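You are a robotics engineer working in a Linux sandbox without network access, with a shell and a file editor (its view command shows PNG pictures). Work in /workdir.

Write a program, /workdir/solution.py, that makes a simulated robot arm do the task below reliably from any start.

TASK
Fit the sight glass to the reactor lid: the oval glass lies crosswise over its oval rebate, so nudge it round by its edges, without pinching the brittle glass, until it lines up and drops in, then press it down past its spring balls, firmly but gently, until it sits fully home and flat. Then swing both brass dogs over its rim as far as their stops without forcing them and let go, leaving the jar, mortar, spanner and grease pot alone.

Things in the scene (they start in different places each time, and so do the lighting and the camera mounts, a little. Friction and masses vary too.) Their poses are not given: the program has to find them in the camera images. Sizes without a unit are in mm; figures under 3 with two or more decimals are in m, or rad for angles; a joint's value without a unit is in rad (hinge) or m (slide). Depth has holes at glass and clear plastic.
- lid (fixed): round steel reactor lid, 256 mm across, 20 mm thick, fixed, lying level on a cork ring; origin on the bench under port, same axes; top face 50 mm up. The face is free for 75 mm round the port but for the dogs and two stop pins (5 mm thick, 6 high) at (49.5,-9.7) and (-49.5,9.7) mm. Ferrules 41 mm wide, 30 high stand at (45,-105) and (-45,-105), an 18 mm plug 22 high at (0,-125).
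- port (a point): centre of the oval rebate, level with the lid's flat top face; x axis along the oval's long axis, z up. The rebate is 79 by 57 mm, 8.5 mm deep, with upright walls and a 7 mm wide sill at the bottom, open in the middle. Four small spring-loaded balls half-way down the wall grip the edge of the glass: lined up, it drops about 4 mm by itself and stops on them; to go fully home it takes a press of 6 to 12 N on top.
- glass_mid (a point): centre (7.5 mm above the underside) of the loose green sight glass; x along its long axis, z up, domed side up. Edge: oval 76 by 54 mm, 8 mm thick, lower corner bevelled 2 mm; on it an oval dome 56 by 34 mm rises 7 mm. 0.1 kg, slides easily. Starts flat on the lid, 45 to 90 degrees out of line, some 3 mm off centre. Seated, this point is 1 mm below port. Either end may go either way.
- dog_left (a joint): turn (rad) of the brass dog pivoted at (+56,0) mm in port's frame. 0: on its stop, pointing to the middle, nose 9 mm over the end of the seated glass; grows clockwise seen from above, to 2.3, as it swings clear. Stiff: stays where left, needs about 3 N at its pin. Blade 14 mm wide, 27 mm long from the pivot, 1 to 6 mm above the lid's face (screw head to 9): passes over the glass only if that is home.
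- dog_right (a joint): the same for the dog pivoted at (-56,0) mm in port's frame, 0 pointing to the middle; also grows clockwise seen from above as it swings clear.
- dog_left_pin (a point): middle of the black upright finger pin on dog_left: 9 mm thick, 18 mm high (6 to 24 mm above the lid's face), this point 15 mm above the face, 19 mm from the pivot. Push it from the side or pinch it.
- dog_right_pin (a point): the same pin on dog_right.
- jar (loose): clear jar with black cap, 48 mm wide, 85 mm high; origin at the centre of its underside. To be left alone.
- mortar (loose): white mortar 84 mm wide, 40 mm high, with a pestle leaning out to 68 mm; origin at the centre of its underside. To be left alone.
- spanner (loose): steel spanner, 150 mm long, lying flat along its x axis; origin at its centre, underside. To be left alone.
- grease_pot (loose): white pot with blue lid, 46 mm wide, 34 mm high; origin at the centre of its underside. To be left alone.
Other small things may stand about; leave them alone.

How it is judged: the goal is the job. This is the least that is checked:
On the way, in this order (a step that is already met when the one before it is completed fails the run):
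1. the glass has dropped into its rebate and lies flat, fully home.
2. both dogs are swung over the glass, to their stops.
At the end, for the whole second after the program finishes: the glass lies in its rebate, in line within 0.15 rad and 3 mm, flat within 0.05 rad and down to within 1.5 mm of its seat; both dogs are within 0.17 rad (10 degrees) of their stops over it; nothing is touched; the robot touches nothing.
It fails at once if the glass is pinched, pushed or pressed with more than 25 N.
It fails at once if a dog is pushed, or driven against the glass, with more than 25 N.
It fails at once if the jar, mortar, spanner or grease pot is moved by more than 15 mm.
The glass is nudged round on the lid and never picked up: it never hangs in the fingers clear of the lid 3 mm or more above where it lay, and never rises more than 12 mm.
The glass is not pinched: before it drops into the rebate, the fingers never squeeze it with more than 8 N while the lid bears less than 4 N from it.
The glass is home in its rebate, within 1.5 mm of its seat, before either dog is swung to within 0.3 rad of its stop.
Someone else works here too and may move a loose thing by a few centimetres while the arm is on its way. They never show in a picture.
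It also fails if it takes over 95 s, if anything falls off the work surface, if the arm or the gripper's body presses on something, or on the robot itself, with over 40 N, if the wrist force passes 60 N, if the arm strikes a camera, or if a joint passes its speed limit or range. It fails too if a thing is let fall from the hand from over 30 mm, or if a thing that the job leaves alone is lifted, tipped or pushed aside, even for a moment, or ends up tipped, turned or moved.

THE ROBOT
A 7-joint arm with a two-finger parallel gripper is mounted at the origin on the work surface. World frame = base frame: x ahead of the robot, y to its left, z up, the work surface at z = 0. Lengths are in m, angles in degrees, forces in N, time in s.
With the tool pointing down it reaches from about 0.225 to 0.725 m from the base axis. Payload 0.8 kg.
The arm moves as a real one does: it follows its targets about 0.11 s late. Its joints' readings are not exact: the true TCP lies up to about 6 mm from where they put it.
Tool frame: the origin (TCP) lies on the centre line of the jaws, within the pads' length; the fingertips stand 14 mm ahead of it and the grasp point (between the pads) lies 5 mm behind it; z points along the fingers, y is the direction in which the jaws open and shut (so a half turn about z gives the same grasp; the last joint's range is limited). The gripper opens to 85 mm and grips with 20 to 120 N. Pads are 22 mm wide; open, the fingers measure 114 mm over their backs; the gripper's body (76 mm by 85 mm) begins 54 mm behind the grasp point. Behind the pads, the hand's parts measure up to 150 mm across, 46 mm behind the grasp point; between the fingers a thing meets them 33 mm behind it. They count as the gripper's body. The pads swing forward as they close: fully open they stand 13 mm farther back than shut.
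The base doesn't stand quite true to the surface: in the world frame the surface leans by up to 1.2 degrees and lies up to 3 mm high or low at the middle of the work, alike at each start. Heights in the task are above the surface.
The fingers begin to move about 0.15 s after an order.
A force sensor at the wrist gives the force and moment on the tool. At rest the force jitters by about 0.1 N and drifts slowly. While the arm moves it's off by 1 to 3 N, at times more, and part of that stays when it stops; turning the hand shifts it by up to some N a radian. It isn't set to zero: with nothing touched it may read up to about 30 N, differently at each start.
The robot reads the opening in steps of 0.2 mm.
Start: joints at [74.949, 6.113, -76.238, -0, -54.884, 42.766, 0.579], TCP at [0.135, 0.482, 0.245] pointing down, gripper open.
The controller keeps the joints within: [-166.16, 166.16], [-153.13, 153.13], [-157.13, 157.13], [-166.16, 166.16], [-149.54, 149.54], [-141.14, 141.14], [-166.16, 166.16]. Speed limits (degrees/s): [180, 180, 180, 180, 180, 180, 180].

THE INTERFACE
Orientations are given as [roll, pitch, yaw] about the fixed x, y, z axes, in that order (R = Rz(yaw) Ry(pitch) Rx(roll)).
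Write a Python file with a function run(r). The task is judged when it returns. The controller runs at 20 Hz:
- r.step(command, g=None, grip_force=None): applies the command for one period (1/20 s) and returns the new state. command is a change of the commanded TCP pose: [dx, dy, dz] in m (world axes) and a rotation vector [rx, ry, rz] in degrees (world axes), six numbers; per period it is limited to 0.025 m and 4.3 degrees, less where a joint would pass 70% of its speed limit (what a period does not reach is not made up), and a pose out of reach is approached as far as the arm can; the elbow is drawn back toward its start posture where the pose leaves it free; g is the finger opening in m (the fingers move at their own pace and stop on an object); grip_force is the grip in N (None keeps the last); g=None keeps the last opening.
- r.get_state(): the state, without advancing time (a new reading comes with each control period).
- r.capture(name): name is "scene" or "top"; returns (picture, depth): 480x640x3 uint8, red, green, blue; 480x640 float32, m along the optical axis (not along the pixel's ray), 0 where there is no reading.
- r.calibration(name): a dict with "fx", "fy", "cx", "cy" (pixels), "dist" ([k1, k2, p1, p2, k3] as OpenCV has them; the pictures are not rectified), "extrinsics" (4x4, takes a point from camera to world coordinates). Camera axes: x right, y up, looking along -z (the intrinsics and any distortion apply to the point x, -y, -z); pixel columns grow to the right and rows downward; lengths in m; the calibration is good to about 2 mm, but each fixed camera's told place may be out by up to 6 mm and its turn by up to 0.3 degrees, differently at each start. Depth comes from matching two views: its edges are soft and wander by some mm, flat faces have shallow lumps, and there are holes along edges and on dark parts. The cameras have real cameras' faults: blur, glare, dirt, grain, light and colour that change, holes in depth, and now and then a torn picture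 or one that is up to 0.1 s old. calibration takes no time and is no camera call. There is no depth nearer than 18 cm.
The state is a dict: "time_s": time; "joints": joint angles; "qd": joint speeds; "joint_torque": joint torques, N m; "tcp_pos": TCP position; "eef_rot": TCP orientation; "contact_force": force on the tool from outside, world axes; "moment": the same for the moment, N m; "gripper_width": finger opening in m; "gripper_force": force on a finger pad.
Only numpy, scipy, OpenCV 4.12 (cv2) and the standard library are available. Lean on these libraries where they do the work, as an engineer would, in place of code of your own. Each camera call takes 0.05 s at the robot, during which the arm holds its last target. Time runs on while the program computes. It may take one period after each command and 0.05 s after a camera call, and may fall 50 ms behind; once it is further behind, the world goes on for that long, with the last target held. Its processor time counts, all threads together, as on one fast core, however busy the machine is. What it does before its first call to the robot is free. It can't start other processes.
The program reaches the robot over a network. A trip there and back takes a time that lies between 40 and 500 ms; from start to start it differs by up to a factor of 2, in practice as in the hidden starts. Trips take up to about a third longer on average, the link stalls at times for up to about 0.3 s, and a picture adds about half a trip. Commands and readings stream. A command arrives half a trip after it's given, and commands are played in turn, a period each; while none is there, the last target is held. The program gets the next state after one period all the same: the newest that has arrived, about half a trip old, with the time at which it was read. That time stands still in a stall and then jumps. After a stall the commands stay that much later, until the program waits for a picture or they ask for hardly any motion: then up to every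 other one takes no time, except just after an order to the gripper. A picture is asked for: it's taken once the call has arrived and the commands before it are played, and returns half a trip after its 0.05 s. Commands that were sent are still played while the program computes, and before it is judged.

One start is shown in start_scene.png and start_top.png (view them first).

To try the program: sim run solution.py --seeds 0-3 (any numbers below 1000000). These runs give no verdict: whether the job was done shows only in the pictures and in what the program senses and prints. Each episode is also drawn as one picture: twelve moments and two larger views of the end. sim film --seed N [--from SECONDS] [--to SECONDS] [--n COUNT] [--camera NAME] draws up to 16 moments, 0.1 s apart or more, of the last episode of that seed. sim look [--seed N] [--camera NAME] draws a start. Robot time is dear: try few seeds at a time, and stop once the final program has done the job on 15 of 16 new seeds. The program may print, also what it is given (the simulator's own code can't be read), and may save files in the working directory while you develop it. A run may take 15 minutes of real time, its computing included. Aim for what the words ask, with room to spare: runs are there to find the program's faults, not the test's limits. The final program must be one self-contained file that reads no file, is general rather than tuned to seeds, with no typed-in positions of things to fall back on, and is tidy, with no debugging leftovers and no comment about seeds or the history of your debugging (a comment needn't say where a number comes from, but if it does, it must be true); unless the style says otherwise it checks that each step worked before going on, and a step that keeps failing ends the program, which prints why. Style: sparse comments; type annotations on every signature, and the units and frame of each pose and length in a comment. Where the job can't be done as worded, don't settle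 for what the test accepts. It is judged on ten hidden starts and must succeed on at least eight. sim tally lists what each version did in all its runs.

View /workdir/start_scene.png

View /workdir/start_top.png

```bash
cd /workdir; ls -la; sim --help; sim run --help; sim look --help; sim film --help; nproc; python3 -c "import matplotlib; print(1)"; python3 -V
```

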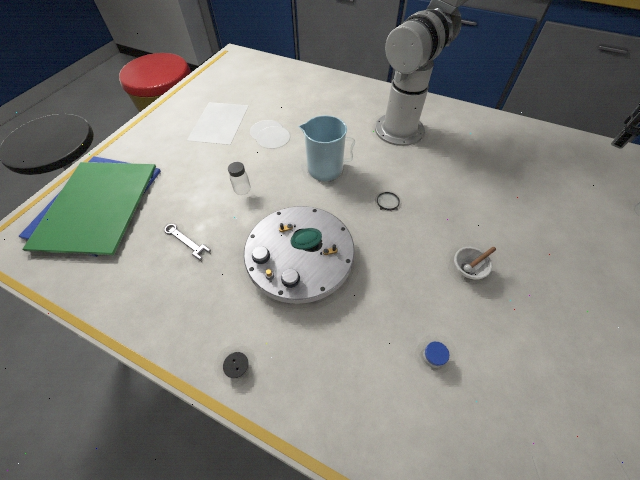

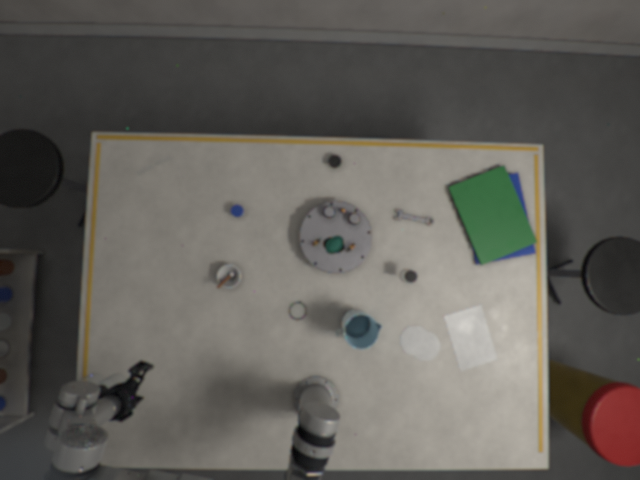

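```text
total 740
drwxr-xr-x  3 agent agent   4096 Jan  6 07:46 .
drwxr-xr-x 23 root  root    4096 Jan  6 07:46 ..
drwxr-xr-x  2 agent agent   4096 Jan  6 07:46 pics
-rw-r--r--  1 agent agent 438961 Jan  1  1970 start_scene.png
-rw-r--r--  1 agent agent 303093 Jan  1  1970 start_top.png
usage: sim [-h] {run,look,film,tally} ...

positional arguments:
  {run,look,film,tally}

options:
  -h, --help            show this help message and exit
usage: sim run [-h] [--seeds SEEDS] [--film] program

positional arguments:
  program

options:
  -h, --help     show this help message and exit
  --seeds SEEDS
  --film
usage: sim look [-h] [--seed SEED] [--camera CAMERA]

options:
  -h, --help       show this help message and exit
  --seed SEED
  --camera CAMERA
usage: sim film [-h] [--seed SEED] [--from START] [--to STOP] [--n N]
                [--camera CAMERA]

options:
  -h, --help       show this help message and exit
  --seed SEED
  --from START
  --to STOP
  --n N
  --camera CAMERA
4
Python 3.13.15
Traceback (most recent call last):
  File "<string>", line 1, in <module>
    import matplotlib; print(1)
    ^^^^^^^^^^^^^^^^^
ModuleNotFoundError: No module named 'matplotlib'
```

```bash
cd /workdir; mkdir -p data; cat > grab.py <<'E'
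import numpy as np, pickle, time, os
def run(r):
    d={'cal':{n:r.calibration(n) for n in('scene','top')},'scene':[],'top':[],'t':[]}
    d['s0']=r.get_state()
    for i in range(4):
        for n in('scene','top'):
            d[n].append(r.capture(n)); d['t'].append(r.get_state()['time_s'])
    k=len([f for f in os.listdir('data') if f.startswith('g')])
    pickle.dump(d,open(f'data/g{k}_{os.getpid()}.pkl','wb'))
    print(k,os.getpid(),d['t'],d['s0'],d['cal'])
E
sim run grab.py --seeds 0-5; ls data pics
```

```text
seed 0: ran (2.61 s)
  peaks (forces smoothed over 0.04 s; joint_speed as a share of its limit): {'wrist_N': 0.12, 'joint_speed': 0.0}
  printed:
    3 881 [0.1333, 0.2667, 0.4417, 0.6083, 0.8, 0.9583, 1.1167, 1.275] {'time_s': 0.0, 'joints': array([ 7.49437620e+01,  6.11358066e+00, -7.62432316e+01,  7.57550559e-02,
           -5.50769445e+01,  4.27504386e+01,  5.79472133e-01]), 'qd': array([ 0.04632547, -0.04890125, -0.0509744 ,  0.13351872,  0.03531769,
            0.1015678 ,  0.01904906]), 'joint_torque': array([ 1.61161084e-02, -2.83897674e+01,  2.44755656e+01, -8.00814091e-01,
            1.90205559e+00,  9.33544534e-02,  1.39551401e-02]), 'tcp_pos': array([0.13392526, 0.48041733, 0.24496514]), 'eef_rot': array([-179.92678424,    0.18493847,   74.37460441]), 'contact_force': array([  3.73219239,   7.17961336, -12.02625638]), 'moment': array([ 0.17798937, -0.22813065, -0.0837943 ]), 'gripper_force': 0.0, 'gripper_width': 0.085374} {'scene': {'fx': 327.9555555555555, 'fy': 327.9555555555555, 'cx': 319.5, 'cy': 239.5, 'dist': array([-0.0058,  0.0002,  0.    ,  0.    ,  0.    ]), 'extrinsics': array([[-0.45529352, -0.76064406,  0.46274012,  0.89703303],
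           [ 0.89011712, -0.40053725,  0.21739692,  0.15372644],
           [ 0.01998298,  0.51087232,  0.85942432,  0.70378696],
           [ 0.        ,  0.        ,  0.        ,  1.        ]])}, 'top': {'fx': 334.0, 'fy': 334.0, 'cx': 324.92857142857144, 'cy': 240.92857142857142, 'dist': array([-0.0207,  0.    ,  0.    ,  0.    ,  0.    ]), 'extrinsics': array([[-0.00733951,  0.99781485, -0.06566328,  0.49097963],
           [-0.99987725, -0.00823195, -0.01333101, -0.03792835],
           [-0.01384241,  0.06555737,  0.99775278,  1.20835446],
           [ 0.        ,  0.        ,  0.        ,  1.        ]])}}
seed 1: ran (2.28 s)
  peaks (forces smoothed over 0.04 s; joint_speed as a share of its limit): {'wrist_N': 0.12, 'joint_speed': 0.0}
  printed:
    1 879 [0.1, 0.2167, 0.35, 0.4667, 0.5833, 0.7083, 0.825, 0.95] {'time_s': 0.0, 'joints': array([ 7.49442427e+01,  6.11402117e+00, -7.62439019e+01,  7.52766060e-02,
           -5.50768087e+01,  4.27517099e+01,  5.78522064e-01]), 'qd': array([ 0.05984472, -0.01456719,  0.1254105 ,  0.21349795,  0.0469227 ,
            0.03139233,  0.04553574]), 'joint_torque': array([ 1.81484779e-02, -2.83746446e+01,  2.44828356e+01, -7.82812138e-01,
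            1.91552675e+00,  9.91626524e-02,  1.37183584e-02]), 'tcp_pos': array([0.13392182, 0.48040802, 0.24495613]), 'eef_rot': array([-179.92727783,    0.18717888,   74.37597139]), 'contact_force': array([ 1.07091478, -6.84001489, -3.10101089]), 'moment': array([-0.07301401,  0.01056811, -0.07311888]), 'gripper_force': 0.0, 'gripper_width': 0.085374} {'scene': {'fx': 327.9555555555555, 'fy': 327.9555555555555, 'cx': 319.5, 'cy': 239.5, 'dist': array([-0.0058,  0.0002,  0.    ,  0.    ,  0.    ]), 'extrinsics': array([[-0.38333899, -0.78423646,  0.48787743,  0.9003388 ],
           [ 0.92342687, -0.33588247,  0.18564959,  0.13064733],
           [ 0.0182763 ,  0.52168586,  0.85294187,  0.66660663],
           [ 0.        ,  0.        ,  0.        ,  1.        ]])}, 'top': {'fx': 334.0, 'fy': 334.0, 'cx': 324.92857142857144, 'cy': 240.92857142857142, 'dist': array([-0.0207,  0.    ,  0.    ,  0.    ,  0.    ]), 'extrinsics': array([[-0.02046405,  0.99700021, -0.07464446,  0.47252361],
           [-0.99964496, -0.0216782 , -0.01549201, -0.02802224],
           [-0.01706369,  0.07430093,  0.99708987,  1.23017551],
           [ 0.        ,  0.        ,  0.        ,  1.        ]])}}
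seed 2: ran (2.42 s)
  peaks (forces smoothed over 0.04 s; joint_speed as a share of its limit): {'wrist_N': 0.12, 'joint_speed': 0.0}
  printed:
    2 883 [0.2083, 0.3333, 0.4583, 0.575, 0.7083, 0.8333, 0.9667, 1.1] {'time_s': 0.0, 'joints': array([ 7.49448896e+01,  6.11403762e+00, -7.62435928e+01,  7.57102325e-02,
           -5.50773316e+01,  4.27520956e+01,  5.78842398e-01]), 'qd': array([ 0.19640766,  0.02231961,  0.08099599,  0.0661191 ,  0.03550994,
           -0.0157804 ,  0.0169577 ]), 'joint_torque': array([ 1.58432880e-02, -2.83885256e+01,  2.44602335e+01, -8.00979045e-01,
            1.90619863e+00,  9.43808135e-02, -2.40251477e-03]), 'tcp_pos': array([0.13391255, 0.4804067 , 0.24495773]), 'eef_rot': array([-179.92685539,    0.1877994 ,   74.37635827]), 'contact_force': array([ -0.2789897 ,  -2.61018767, -10.31940528]), 'moment': array([ 0.08128704,  0.1514716 , -0.04247438]), 'gripper_force': 0.0, 'gripper_width': 0.085374} {'scene': {'fx': 327.9555555555555, 'fy': 327.9555555555555, 'cx': 319.5, 'cy': 239.5, 'dist': array([-0.0058,  0.0002,  0.    ,  0.    ,  0.    ]), 'extrinsics': array([[-0.46389992, -0.75075105,  0.47028685,  0.91578502],
           [ 0.88588693, -0.39379569,  0.24521278,  0.16151107],
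           [ 0.00110318,  0.53037516,  0.84776233,  0.68881011],
           [ 0.        ,  0.        ,  0.        ,  1.        ]])}, 'top': {'fx': 334.0, 'fy': 334.0, 'cx': 324.92857142857144, 'cy': 240.92857142857142, 'dist': array([-0.0207,  0.    ,  0.    ,  0.    ,  0.    ]), 'extrinsics': array([[ 0.01212495,  0.99744903, -0.07034504,  0.48377066],
           [-0.99987887,  0.01278087,  0.00888178, -0.01165999],
           [ 0.0097582 ,  0.07022883,  0.99748318,  1.23734851],
           [ 0.        ,  0.        ,  0.        ,  1.        ]])}}
seed 3: ran (2.52 s)
  peaks (forces smoothed over 0.04 s; joint_speed as a share of its limit): {'wrist_N': 0.12, 'joint_speed': 0.0}
  printed:
    0 887 [0.1167, 0.275, 0.425, 0.575, 0.725, 0.875, 1.0333, 1.175] {'time_s': 0.0, 'joints': array([ 7.49444235e+01,  6.11395113e+00, -7.62440729e+01,  7.56556083e-02,
           -5.50761618e+01,  4.27514567e+01,  5.78993965e-01]), 'qd': array([ 0.14814956,  0.0405659 ,  0.00734725,  0.08764458, -0.00928071,
           -0.09503527,  0.00490139]), 'joint_torque': array([ 3.11968303e-02, -2.83820676e+01,  2.44681289e+01, -8.14789946e-01,
            1.90580546e+00,  1.03158442e-01,  1.68745429e-02]), 'tcp_pos': array([0.13391902, 0.48041369, 0.24495616]), 'eef_rot': array([-179.92689566,    0.18638396,   74.37573075]), 'contact_force': array([ 3.38744315, -0.00989199,  0.32362713]), 'moment': array([-0.00122276, -0.04927987, -0.03227565]), 'gripper_force': 0.0, 'gripper_width': 0.085374} {'scene': {'fx': 327.9555555555555, 'fy': 327.9555555555555, 'cx': 319.5, 'cy': 239.5, 'dist': array([-0.0058,  0.0002,  0.    ,  0.    ,  0.    ]), 'extrinsics': array([[-0.43704161, -0.76619404,  0.47110649,  0.91560169],
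           [ 0.89940707, -0.37685105,  0.22147282,  0.14465038],
           [ 0.00784582,  0.52050934,  0.85381993,  0.69073653],
           [ 0.        ,  0.        ,  0.        ,  1.        ]])}, 'top': {'fx': 334.0, 'fy': 334.0, 'cx': 324.92857142857144, 'cy': 240.92857142857142, 'dist': array([-0.0207,  0.    ,  0.    ,  0.    ,  0.    ]), 'extrinsics': array([[ 0.02346974,  0.9988884 , -0.04087941,  0.49785586],
           [-0.99940895,  0.02241534, -0.02606329, -0.02763609],
           [-0.02511799,  0.04146695,  0.9988241 ,  1.23582095],
           [ 0.        ,  0.        ,  0.        ,  1.        ]])}}
seed 4: ran (2.5 s)
  peaks (forces smoothed over 0.04 s; joint_speed as a share of its limit): {'wrist_N': 0.12, 'joint_speed': 0.0}
  printed:
    4 2401 [0.1083, 0.2667, 0.4167, 0.5667, 0.7167, 0.8667, 1.0167, 1.1583] {'time_s': 0.0, 'joints': array([ 7.49443560e+01,  6.11404140e+00, -7.62437285e+01,  7.60410235e-02,
           -5.50767084e+01,  4.27514239e+01,  5.77950895e-01]), 'qd': array([ 0.11204625, -0.05166735, -0.01685149,  0.15532263,  0.02617704,
           -0.05730261,  0.00466169]), 'joint_torque': array([ 2.12703527e-02, -2.84007645e+01,  2.44626025e+01, -7.98205707e-01,
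            1.89892593e+00,  1.14289618e-01, -6.06600124e-03]), 'tcp_pos': array([0.13391664, 0.48041272, 0.24495737]), 'eef_rot': array([-179.92651295,    0.18664621,   74.37675948]), 'contact_force': array([-8.43481154, -0.70886241, -2.54945424]), 'moment': array([ 0.01948269,  0.25710826, -0.07861332]), 'gripper_force': 0.0, 'gripper_width': 0.085374} {'scene': {'fx': 327.9555555555555, 'fy': 327.9555555555555, 'cx': 319.5, 'cy': 239.5, 'dist': array([-0.0058,  0.0002,  0.    ,  0.    ,  0.    ]), 'extrinsics': array([[-0.41139434, -0.76007881,  0.50302574,  0.91226973],
           [ 0.91141974, -0.34807448,  0.21944978,  0.16963717],
           [ 0.00829129,  0.54874799,  0.8359467 ,  0.69120419],
           [ 0.        ,  0.        ,  0.        ,  1.        ]])}, 'top': {'fx': 334.0, 'fy': 334.0, 'cx': 324.92857142857144, 'cy': 240.92857142857142, 'dist': array([-0.0207,  0.    ,  0.    ,  0.    ,  0.    ]), 'extrinsics': array([[ 0.01340012,  0.99665688, -0.08059471,  0.475069  ],
           [-0.99935657,  0.01066727, -0.03424402, -0.04036516],
           [-0.03326981,  0.08100173,  0.99615854,  1.2310557 ],
           [ 0.        ,  0.        ,  0.        ,  1.        ]])}}
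seed 5: ran (2.83 s)
  peaks (forces smoothed over 0.04 s; joint_speed as a share of its limit): {'wrist_N': 0.12, 'joint_speed': 0.0}
  printed:
    5 2404 [0.1167, 0.475, 0.6417, 0.825, 0.9833, 1.15, 1.325, 1.4917] {'time_s': 0.0, 'joints': array([ 7.49444597e+01,  6.11353173e+00, -7.62438535e+01,  7.49226021e-02,
           -5.50766171e+01,  4.27508199e+01,  5.77805312e-01]), 'qd': array([ 0.09343053, -0.0925639 ,  0.05370542,  0.13207752,  0.03147049,
           -0.15538523, -0.04894014]), 'joint_torque': array([ 2.75780176e-02, -2.84044376e+01,  2.44764628e+01, -8.21750863e-01,
            1.89619700e+00,  9.06251008e-02,  2.01265094e-02]), 'tcp_pos': array([0.13392403, 0.48041419, 0.24496109]), 'eef_rot': array([-179.9276101 ,    0.18555514,   74.37685557]), 'contact_force': array([ 1.64556694, -8.44562023, -1.65042384]), 'moment': array([-0.49874532, -0.16151818,  0.35124272]), 'gripper_force': 0.0, 'gripper_width': 0.085374} {'scene': {'fx': 327.9555555555555, 'fy': 327.9555555555555, 'cx': 319.5, 'cy': 239.5, 'dist': array([-0.0058,  0.0002,  0.    ,  0.    ,  0.    ]), 'extrinsics': array([[-0.4685139 , -0.75371361,  0.46088016,  0.90350863],
           [ 0.88314748, -0.41335785,  0.22177876,  0.14100634],
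           [ 0.02335076,  0.51093158,  0.85930417,  0.69098224],
           [ 0.        ,  0.        ,  0.        ,  1.        ]])}, 'top': {'fx': 334.0, 'fy': 334.0, 'cx': 324.92857142857144, 'cy': 240.92857142857142, 'dist': array([-0.0207,  0.    ,  0.    ,  0.    ,  0.    ]), 'extrinsics': array([[-0.01617151,  0.99807806, -0.05982189,  0.48432168],
           [-0.99986821, -0.01605677,  0.0023984 , -0.01661585],
           [ 0.00143324,  0.0598528 ,  0.99820619,  1.2201465 ],
           [ 0.        ,  0.        ,  0.        ,  1.        ]])}}
6 run
data:
g0_887.pkl
g1_879.pkl
g2_883.pkl
g3_881.pkl
g4_2401.pkl
g5_2404.pkl

pics:
```

```bash
cd /workdir; cat > v1.py <<'E'
import pickle,glob,cv2,numpy as np
def proj(c,P):
    E=np.linalg.inv(c['extrinsics']); q=(P@E[:3,:3].T+E[:3,3])*[1,-1,-1]
    x=q[...,:2]/q[...,2:]; r2=(x**2).sum(-1,keepdims=True); x=x*(1+c['dist'][0]*r2+c['dist'][1]*r2**2)
    return x*[c['fx'],c['fy']]+[c['cx'],c['cy']]
def cloud(c,D):
    v,u=np.mgrid[:480,:640]; K=np.array([[c['fx'],0,c['cx']],[0,c['fy'],c['cy']],[0,0,1]])
    x=cv2.undistortPoints(np.stack([u,v],-1).reshape(-1,1,2).astype(float),K,c['dist']).reshape(480,640,2)
    q=np.dstack([x[...,0]*D,-x[...,1]*D,-D]); E=c['extrinsics']; return q@E[:3,:3].T+E[:3,3]
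if __name__=='__main__':
  rows=[];full=[]
  for f in sorted(glob.glob('data/g*')):
    d=pickle.load(open(f,'rb')); row=[]
    im=np.median([a for a,b in d['scene']],0).astype(np.uint8); full.append(im)
    P=cloud(d['cal']['scene'],np.median([b for a,b in d['scene']],0))
    m=(abs(P[...,2]-.05)<.006)&(P[...,0]>.25)&(abs(P[...,1])<.3)&(P[...,0]<.8)
    m=cv2.morphologyEx(m.astype(np.uint8),cv2.MORPH_OPEN,np.ones((7,7)))>0
    c=np.median(P[m],0);print(f,c)
    for n,h in(('scene',70),('top',45)):
        im=np.median([a for a,b in d[n]],0).astype(np.uint8); D=np.median([b for a,b in d[n]],0)
        u,v=proj(d['cal'][n],c).astype(int); Z=cloud(d['cal'][n],D)[...,2]
        z=cv2.applyColorMap(np.clip((Z-.03)/.05*255,0,255).astype(np.uint8),cv2.COLORMAP_JET); z[D==0]=0
        row+=[cv2.resize(im[v-h:v+h,u-h:u+h,::-1],(480,480),interpolation=cv2.INTER_CUBIC),cv2.resize(z[v-h:v+h,u-h:u+h],(480,480),interpolation=0)]
    rows.append(np.hstack(row))
  cv2.imwrite('a.png',np.vstack(rows[:3]));cv2.imwrite('b.png',np.vstack(rows[3:]))
  cv2.imwrite('c.png',np.vstack([np.hstack(full[:3]),np.hstack(full[3:])])[...,::-1])
E
python3 v1.py
```

View /workdir/a.png

View /workdir/b.png

View /workdir/c.png

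```text
data/g0_887.pkl [ 0.56530344 -0.02965005  0.04990748]
data/g1_879.pkl [0.59384842 0.08793997 0.05098946]
data/g2_883.pkl [ 0.5732324  -0.02057542  0.04761098]
data/g3_881.pkl [0.67446661 0.292208   0.04861677]
data/g4_2401.pkl [0.6712529  0.27670668 0.04724538]
data/g5_2404.pkl [0.61499747 0.04403172 0.05299152]
```

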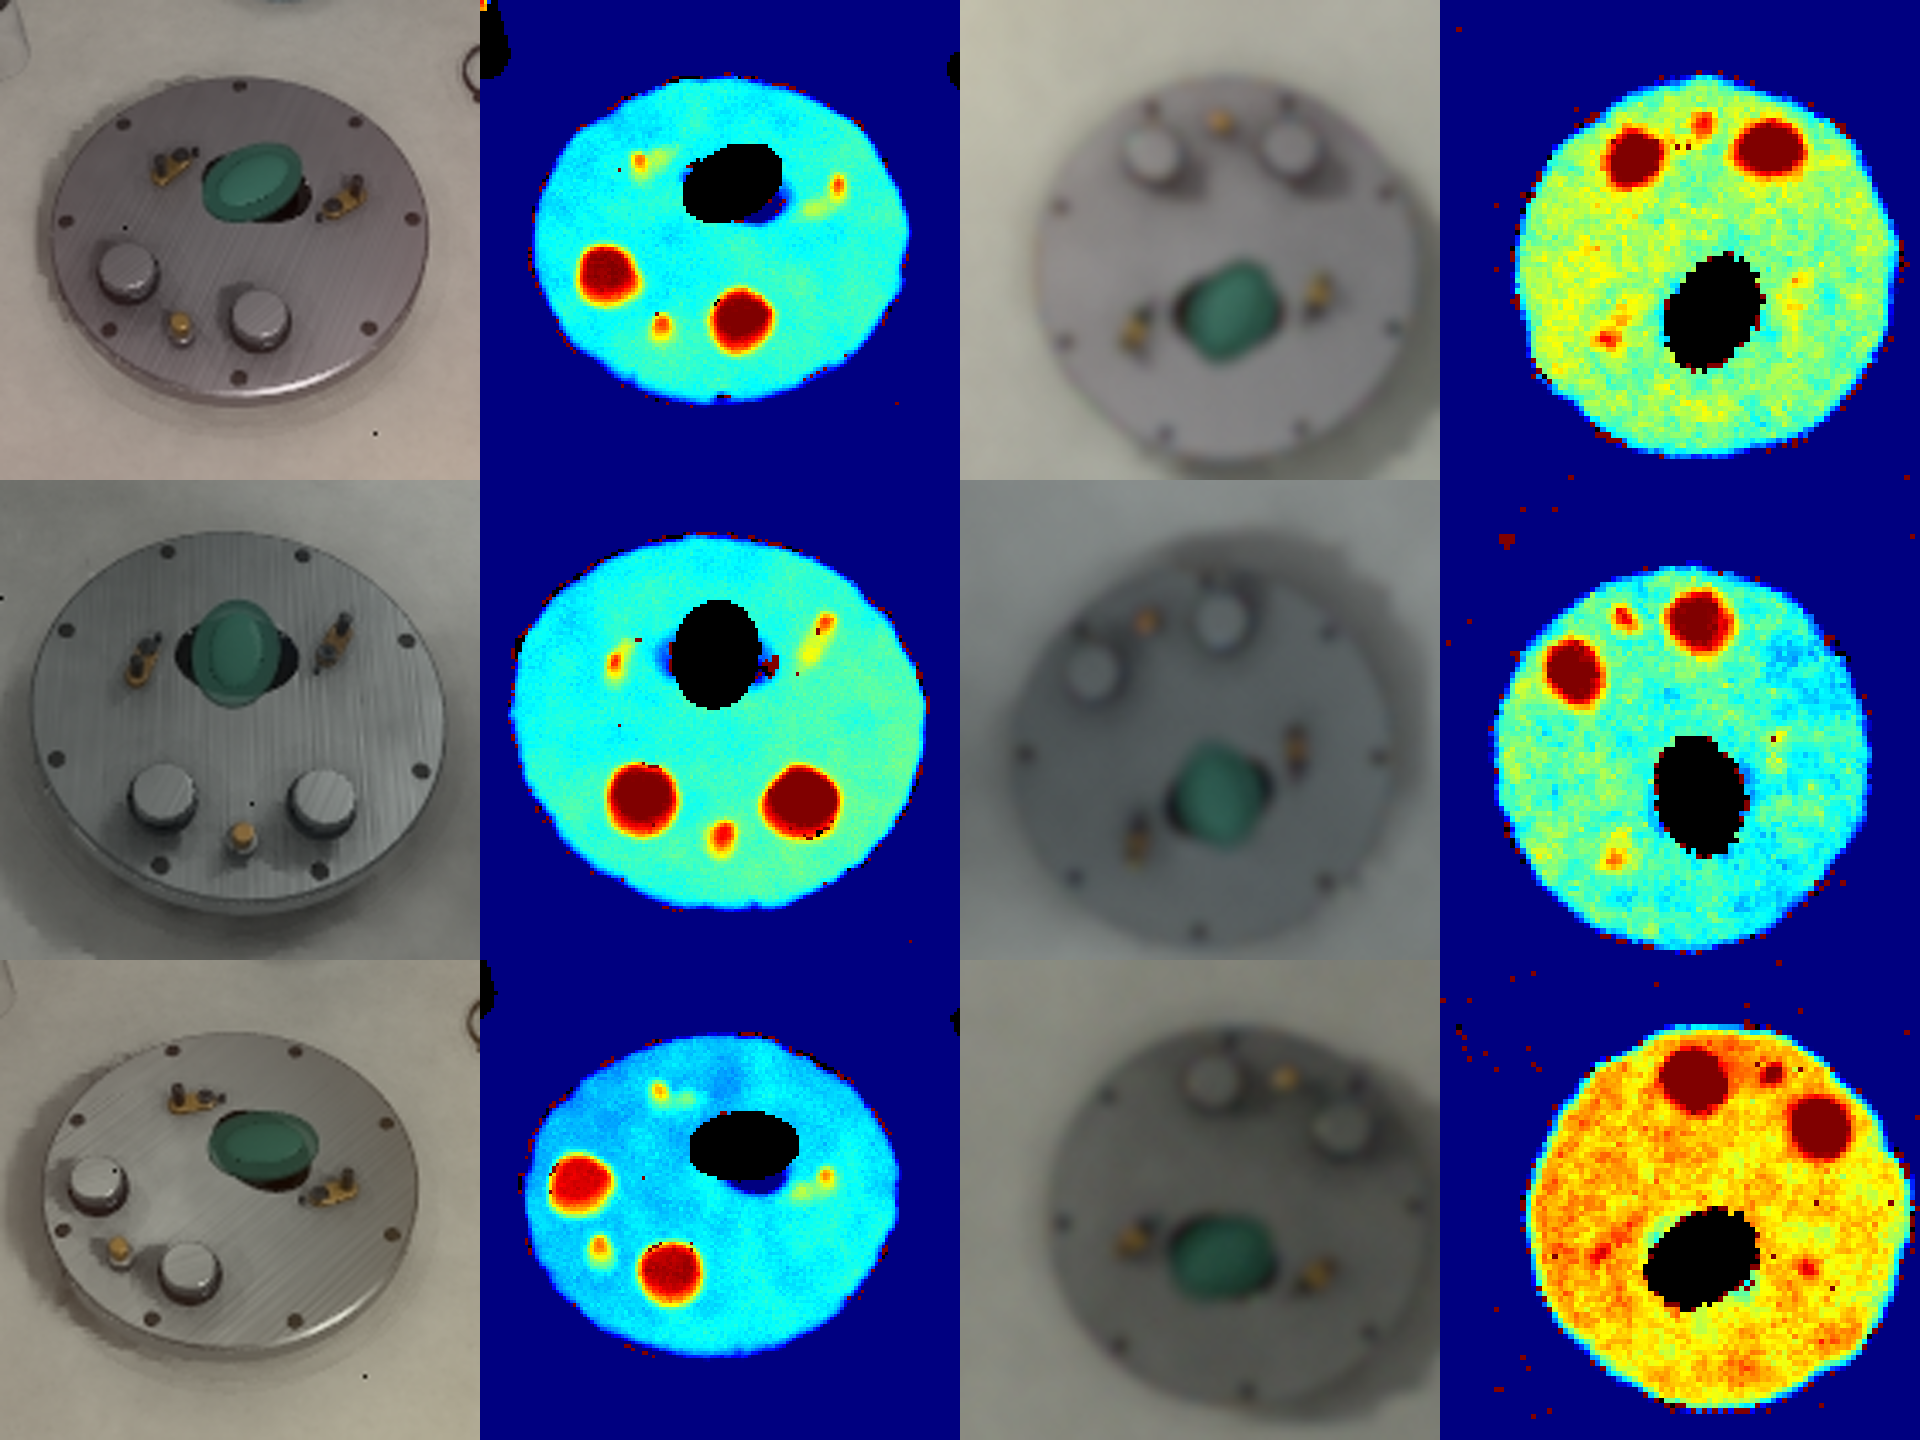

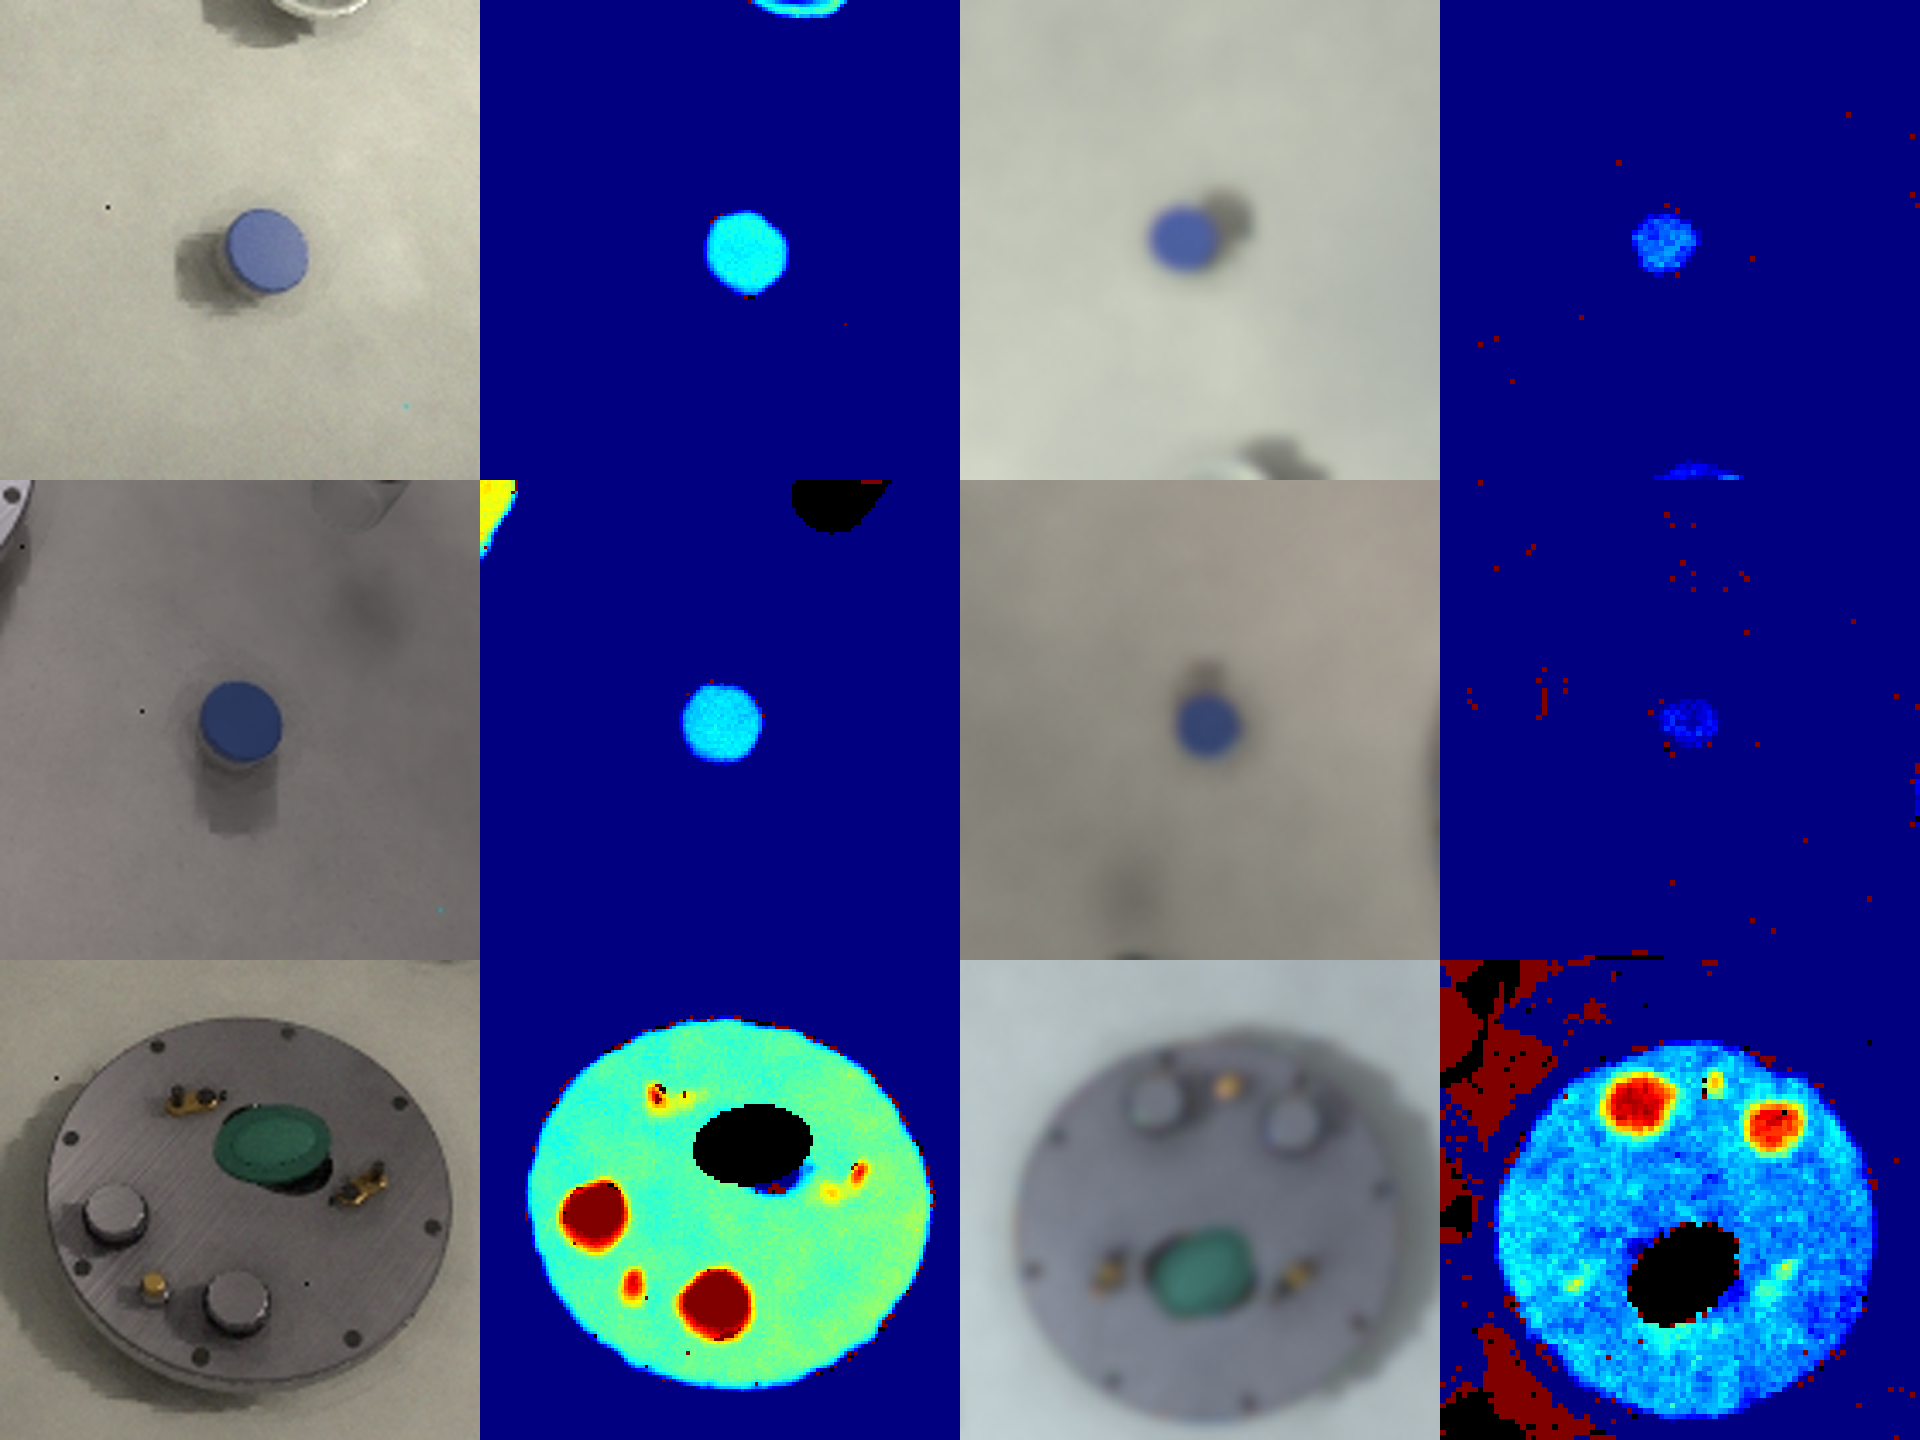

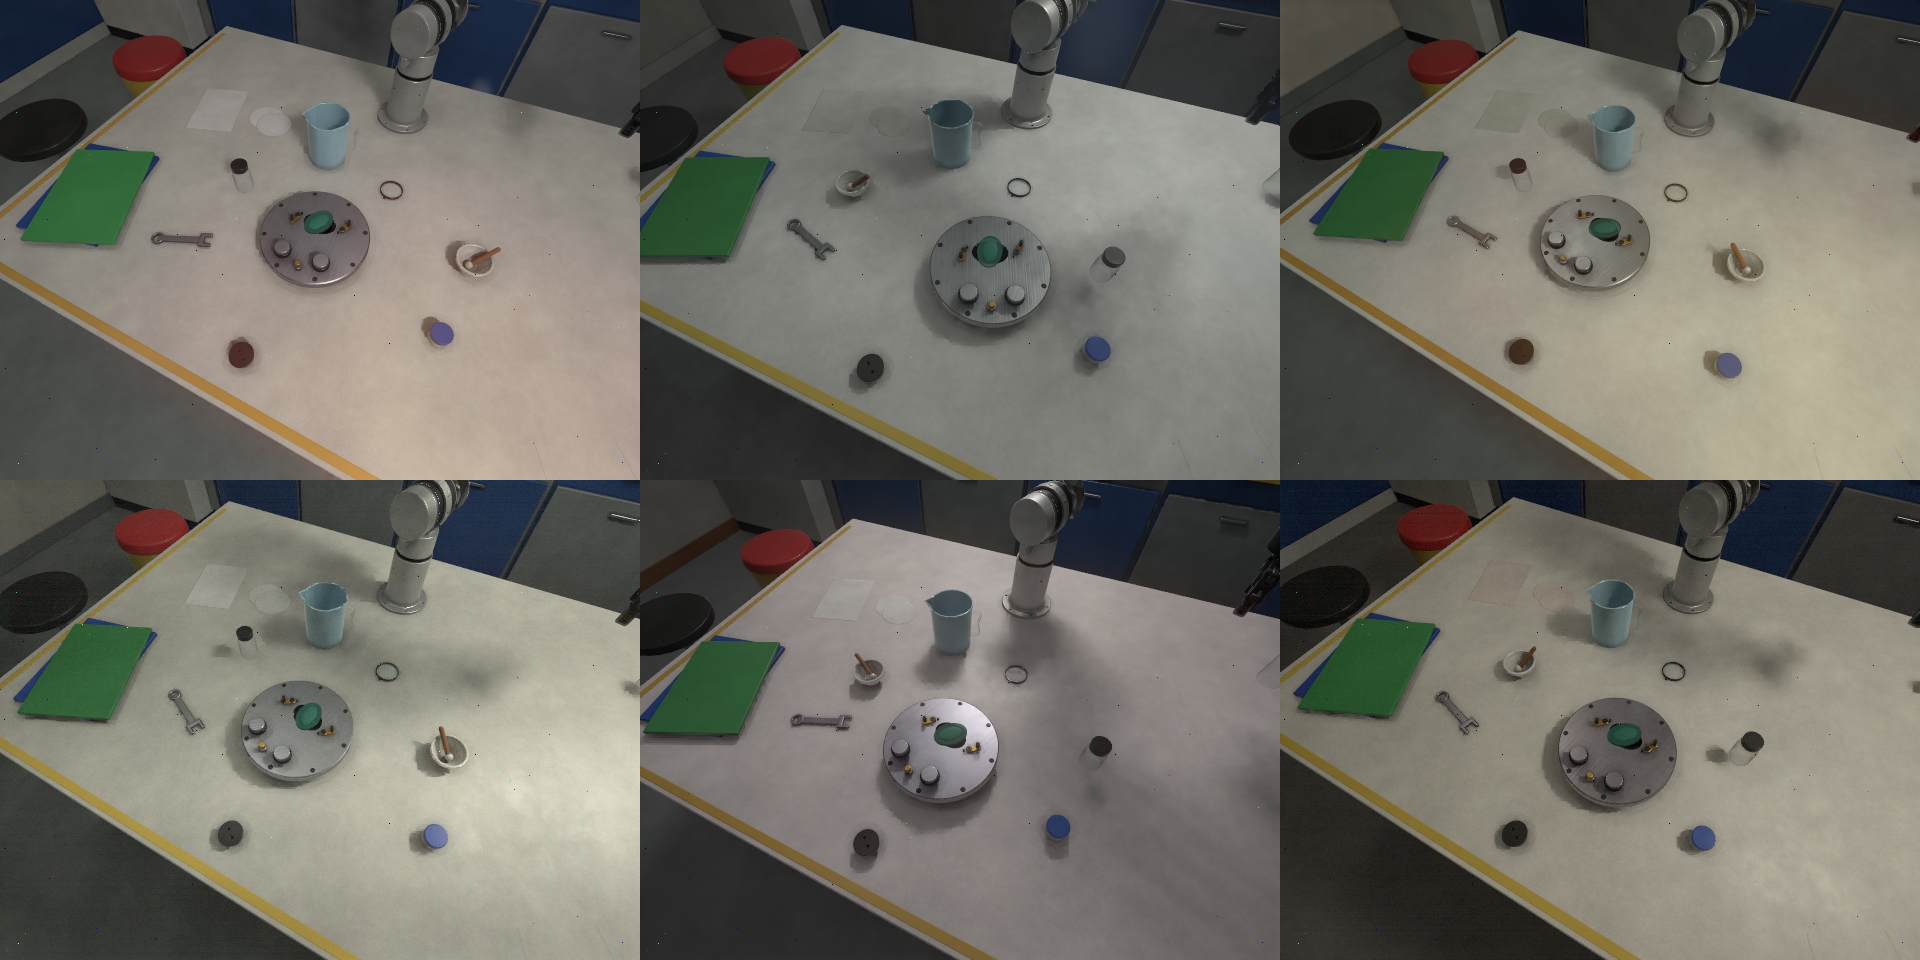

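```bash
cd /workdir; cat > v2.py <<'E'
from v1 import *
from scipy.optimize import least_squares
from scipy import ndimage as ni
np.set_printoptions(precision=4,suppress=True)
def plane(P):
    m=np.abs(P[:,2]-np.median(P[:,2]))<.03
    A=np.c_[P[:,:2],np.ones(len(P))]
    for t in(.012,.006,.004,.004):
        k=np.linalg.lstsq(A[m],P[m,2],rcond=None)[0]; m=abs(A@k-P[:,2])<t
    return k
outs=[]
for f in sorted(glob.glob('data/g*')):
    d=pickle.load(open(f,'rb'))
    for n in('top','scene'):
        c=d['cal'][n];D=np.median([b for a,b in d[n]],0);P=cloud(c,D)
        m=(D>0)&(P[...,0]>.2)&(P[...,0]<.8)&(abs(P[...,1])<.4)
        k=plane(P[m]); print(f,n,np.degrees(k[:2]),k@[.55,0,1])
    H=P[...,2]-(P[...,0]*k[0]+P[...,1]*k[1]+k[2])
    mm=m&(abs(H-.05)<.006); L,_=ni.label(mm); mm=L==np.argmax(np.bincount(L.ravel())[1:])+1
    (cx,cy),R=cv2.minEnclosingCircle(P[ni.binary_erosion(mm)][:,:2].astype(np.float32))
    F=P[m&(abs(H-.08)<.005)&(np.hypot(P[...,0]-cx,P[...,1]-cy)<.12)]
    v=F[:,:2].mean(0)-[cx,cy]; yaw=np.arctan2(v[1],v[0])+np.pi/2
    print('   ',cx,cy,R,np.median(H[mm]),np.linalg.norm(v),np.degrees(yaw), np.degrees(plane(P[mm])[:2]))
    g=np.mgrid[-.14:.14:.0005,-.14:.14:.0005]; x=g[1];y=-g[0]
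    X=cx+np.cos(yaw)*x-np.sin(yaw)*y;Y=cy+np.sin(yaw)*x+np.cos(yaw)*y
    uv=proj(c,np.dstack([X,Y,X*k[0]+Y*k[1]+k[2]+.05])).astype(np.float32)
    im=np.mean([a for a,b in d['scene']],0).astype(np.float32)
    o=cv2.remap(im,uv[...,0],uv[...,1],cv2.INTER_CUBIC); o=o/np.median(o.reshape(-1,3),0)*150
    outs.append(np.clip(o,0,255).astype(np.uint8)[...,::-1])
cv2.imwrite('a.png',np.vstack([np.hstack(outs[:3]),np.hstack(outs[3:])]))
E
python3 v2.py
```

View /workdir/a.png

```text
data/g0_887.pkl top [0.1186 0.7273] 0.006591605079592796
data/g0_887.pkl scene [0.2334 0.7989] 0.0003334834003201259
    0.5519816279411316 -0.039493825286626816 0.12694014608860016 0.04997930410198258 0.07685370870732795 95.23587790713508 [0.1537 0.719 ]
data/g1_879.pkl top [-0.0701  1.188 ] 0.0004677770183602758
data/g1_879.pkl scene [0.1555 0.9942] -0.0005136162228020305
    0.5822077989578247 0.0788630023598671 0.1258314996957779 0.050028376646918025 0.07456302174178632 111.80726199693538 [0.3074 1.0939]
data/g2_883.pkl top [0.2817 0.8941] 0.014688050091824568
data/g2_883.pkl scene [0.1106 1.1417] -0.002049824098243334
    0.5599184632301331 -0.036836691200733185 0.12552128732204437 0.05001287316431414 0.07493833384958663 73.07745136941949 [0.2378 0.9732]
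data/g3_881.pkl top [0.1597 0.9798] 0.0016277147824530738
data/g3_881.pkl scene [-0.0814  1.1335] 0.009776031064265243
    0.5859778523445129 -0.04835587739944458 0.1247943639755249 0.04962977700953708 0.07490525738203124 69.3959514263862 [-0.0495  1.0677]
data/g4_2401.pkl top [0.1358 1.0041] -0.005314521825594921
data/g4_2401.pkl scene [-0.0869  0.8485] 0.009867982270354249
    0.6073923110961914 -0.00783961359411478 0.12496169656515121 0.049734615480776415 0.07534022106640127 74.69585918956798 [-0.021   0.8263]
data/g5_2404.pkl top [0.4842 0.909 ] 0.042910166392830976
data/g5_2404.pkl scene [0.0283 0.7444] 0.0023396784047918016
    0.6026170253753662 0.04119127616286278 0.1254362314939499 0.050134338955315834 0.07589562506830168 81.30643595518134 [-0.002   0.7578]
```

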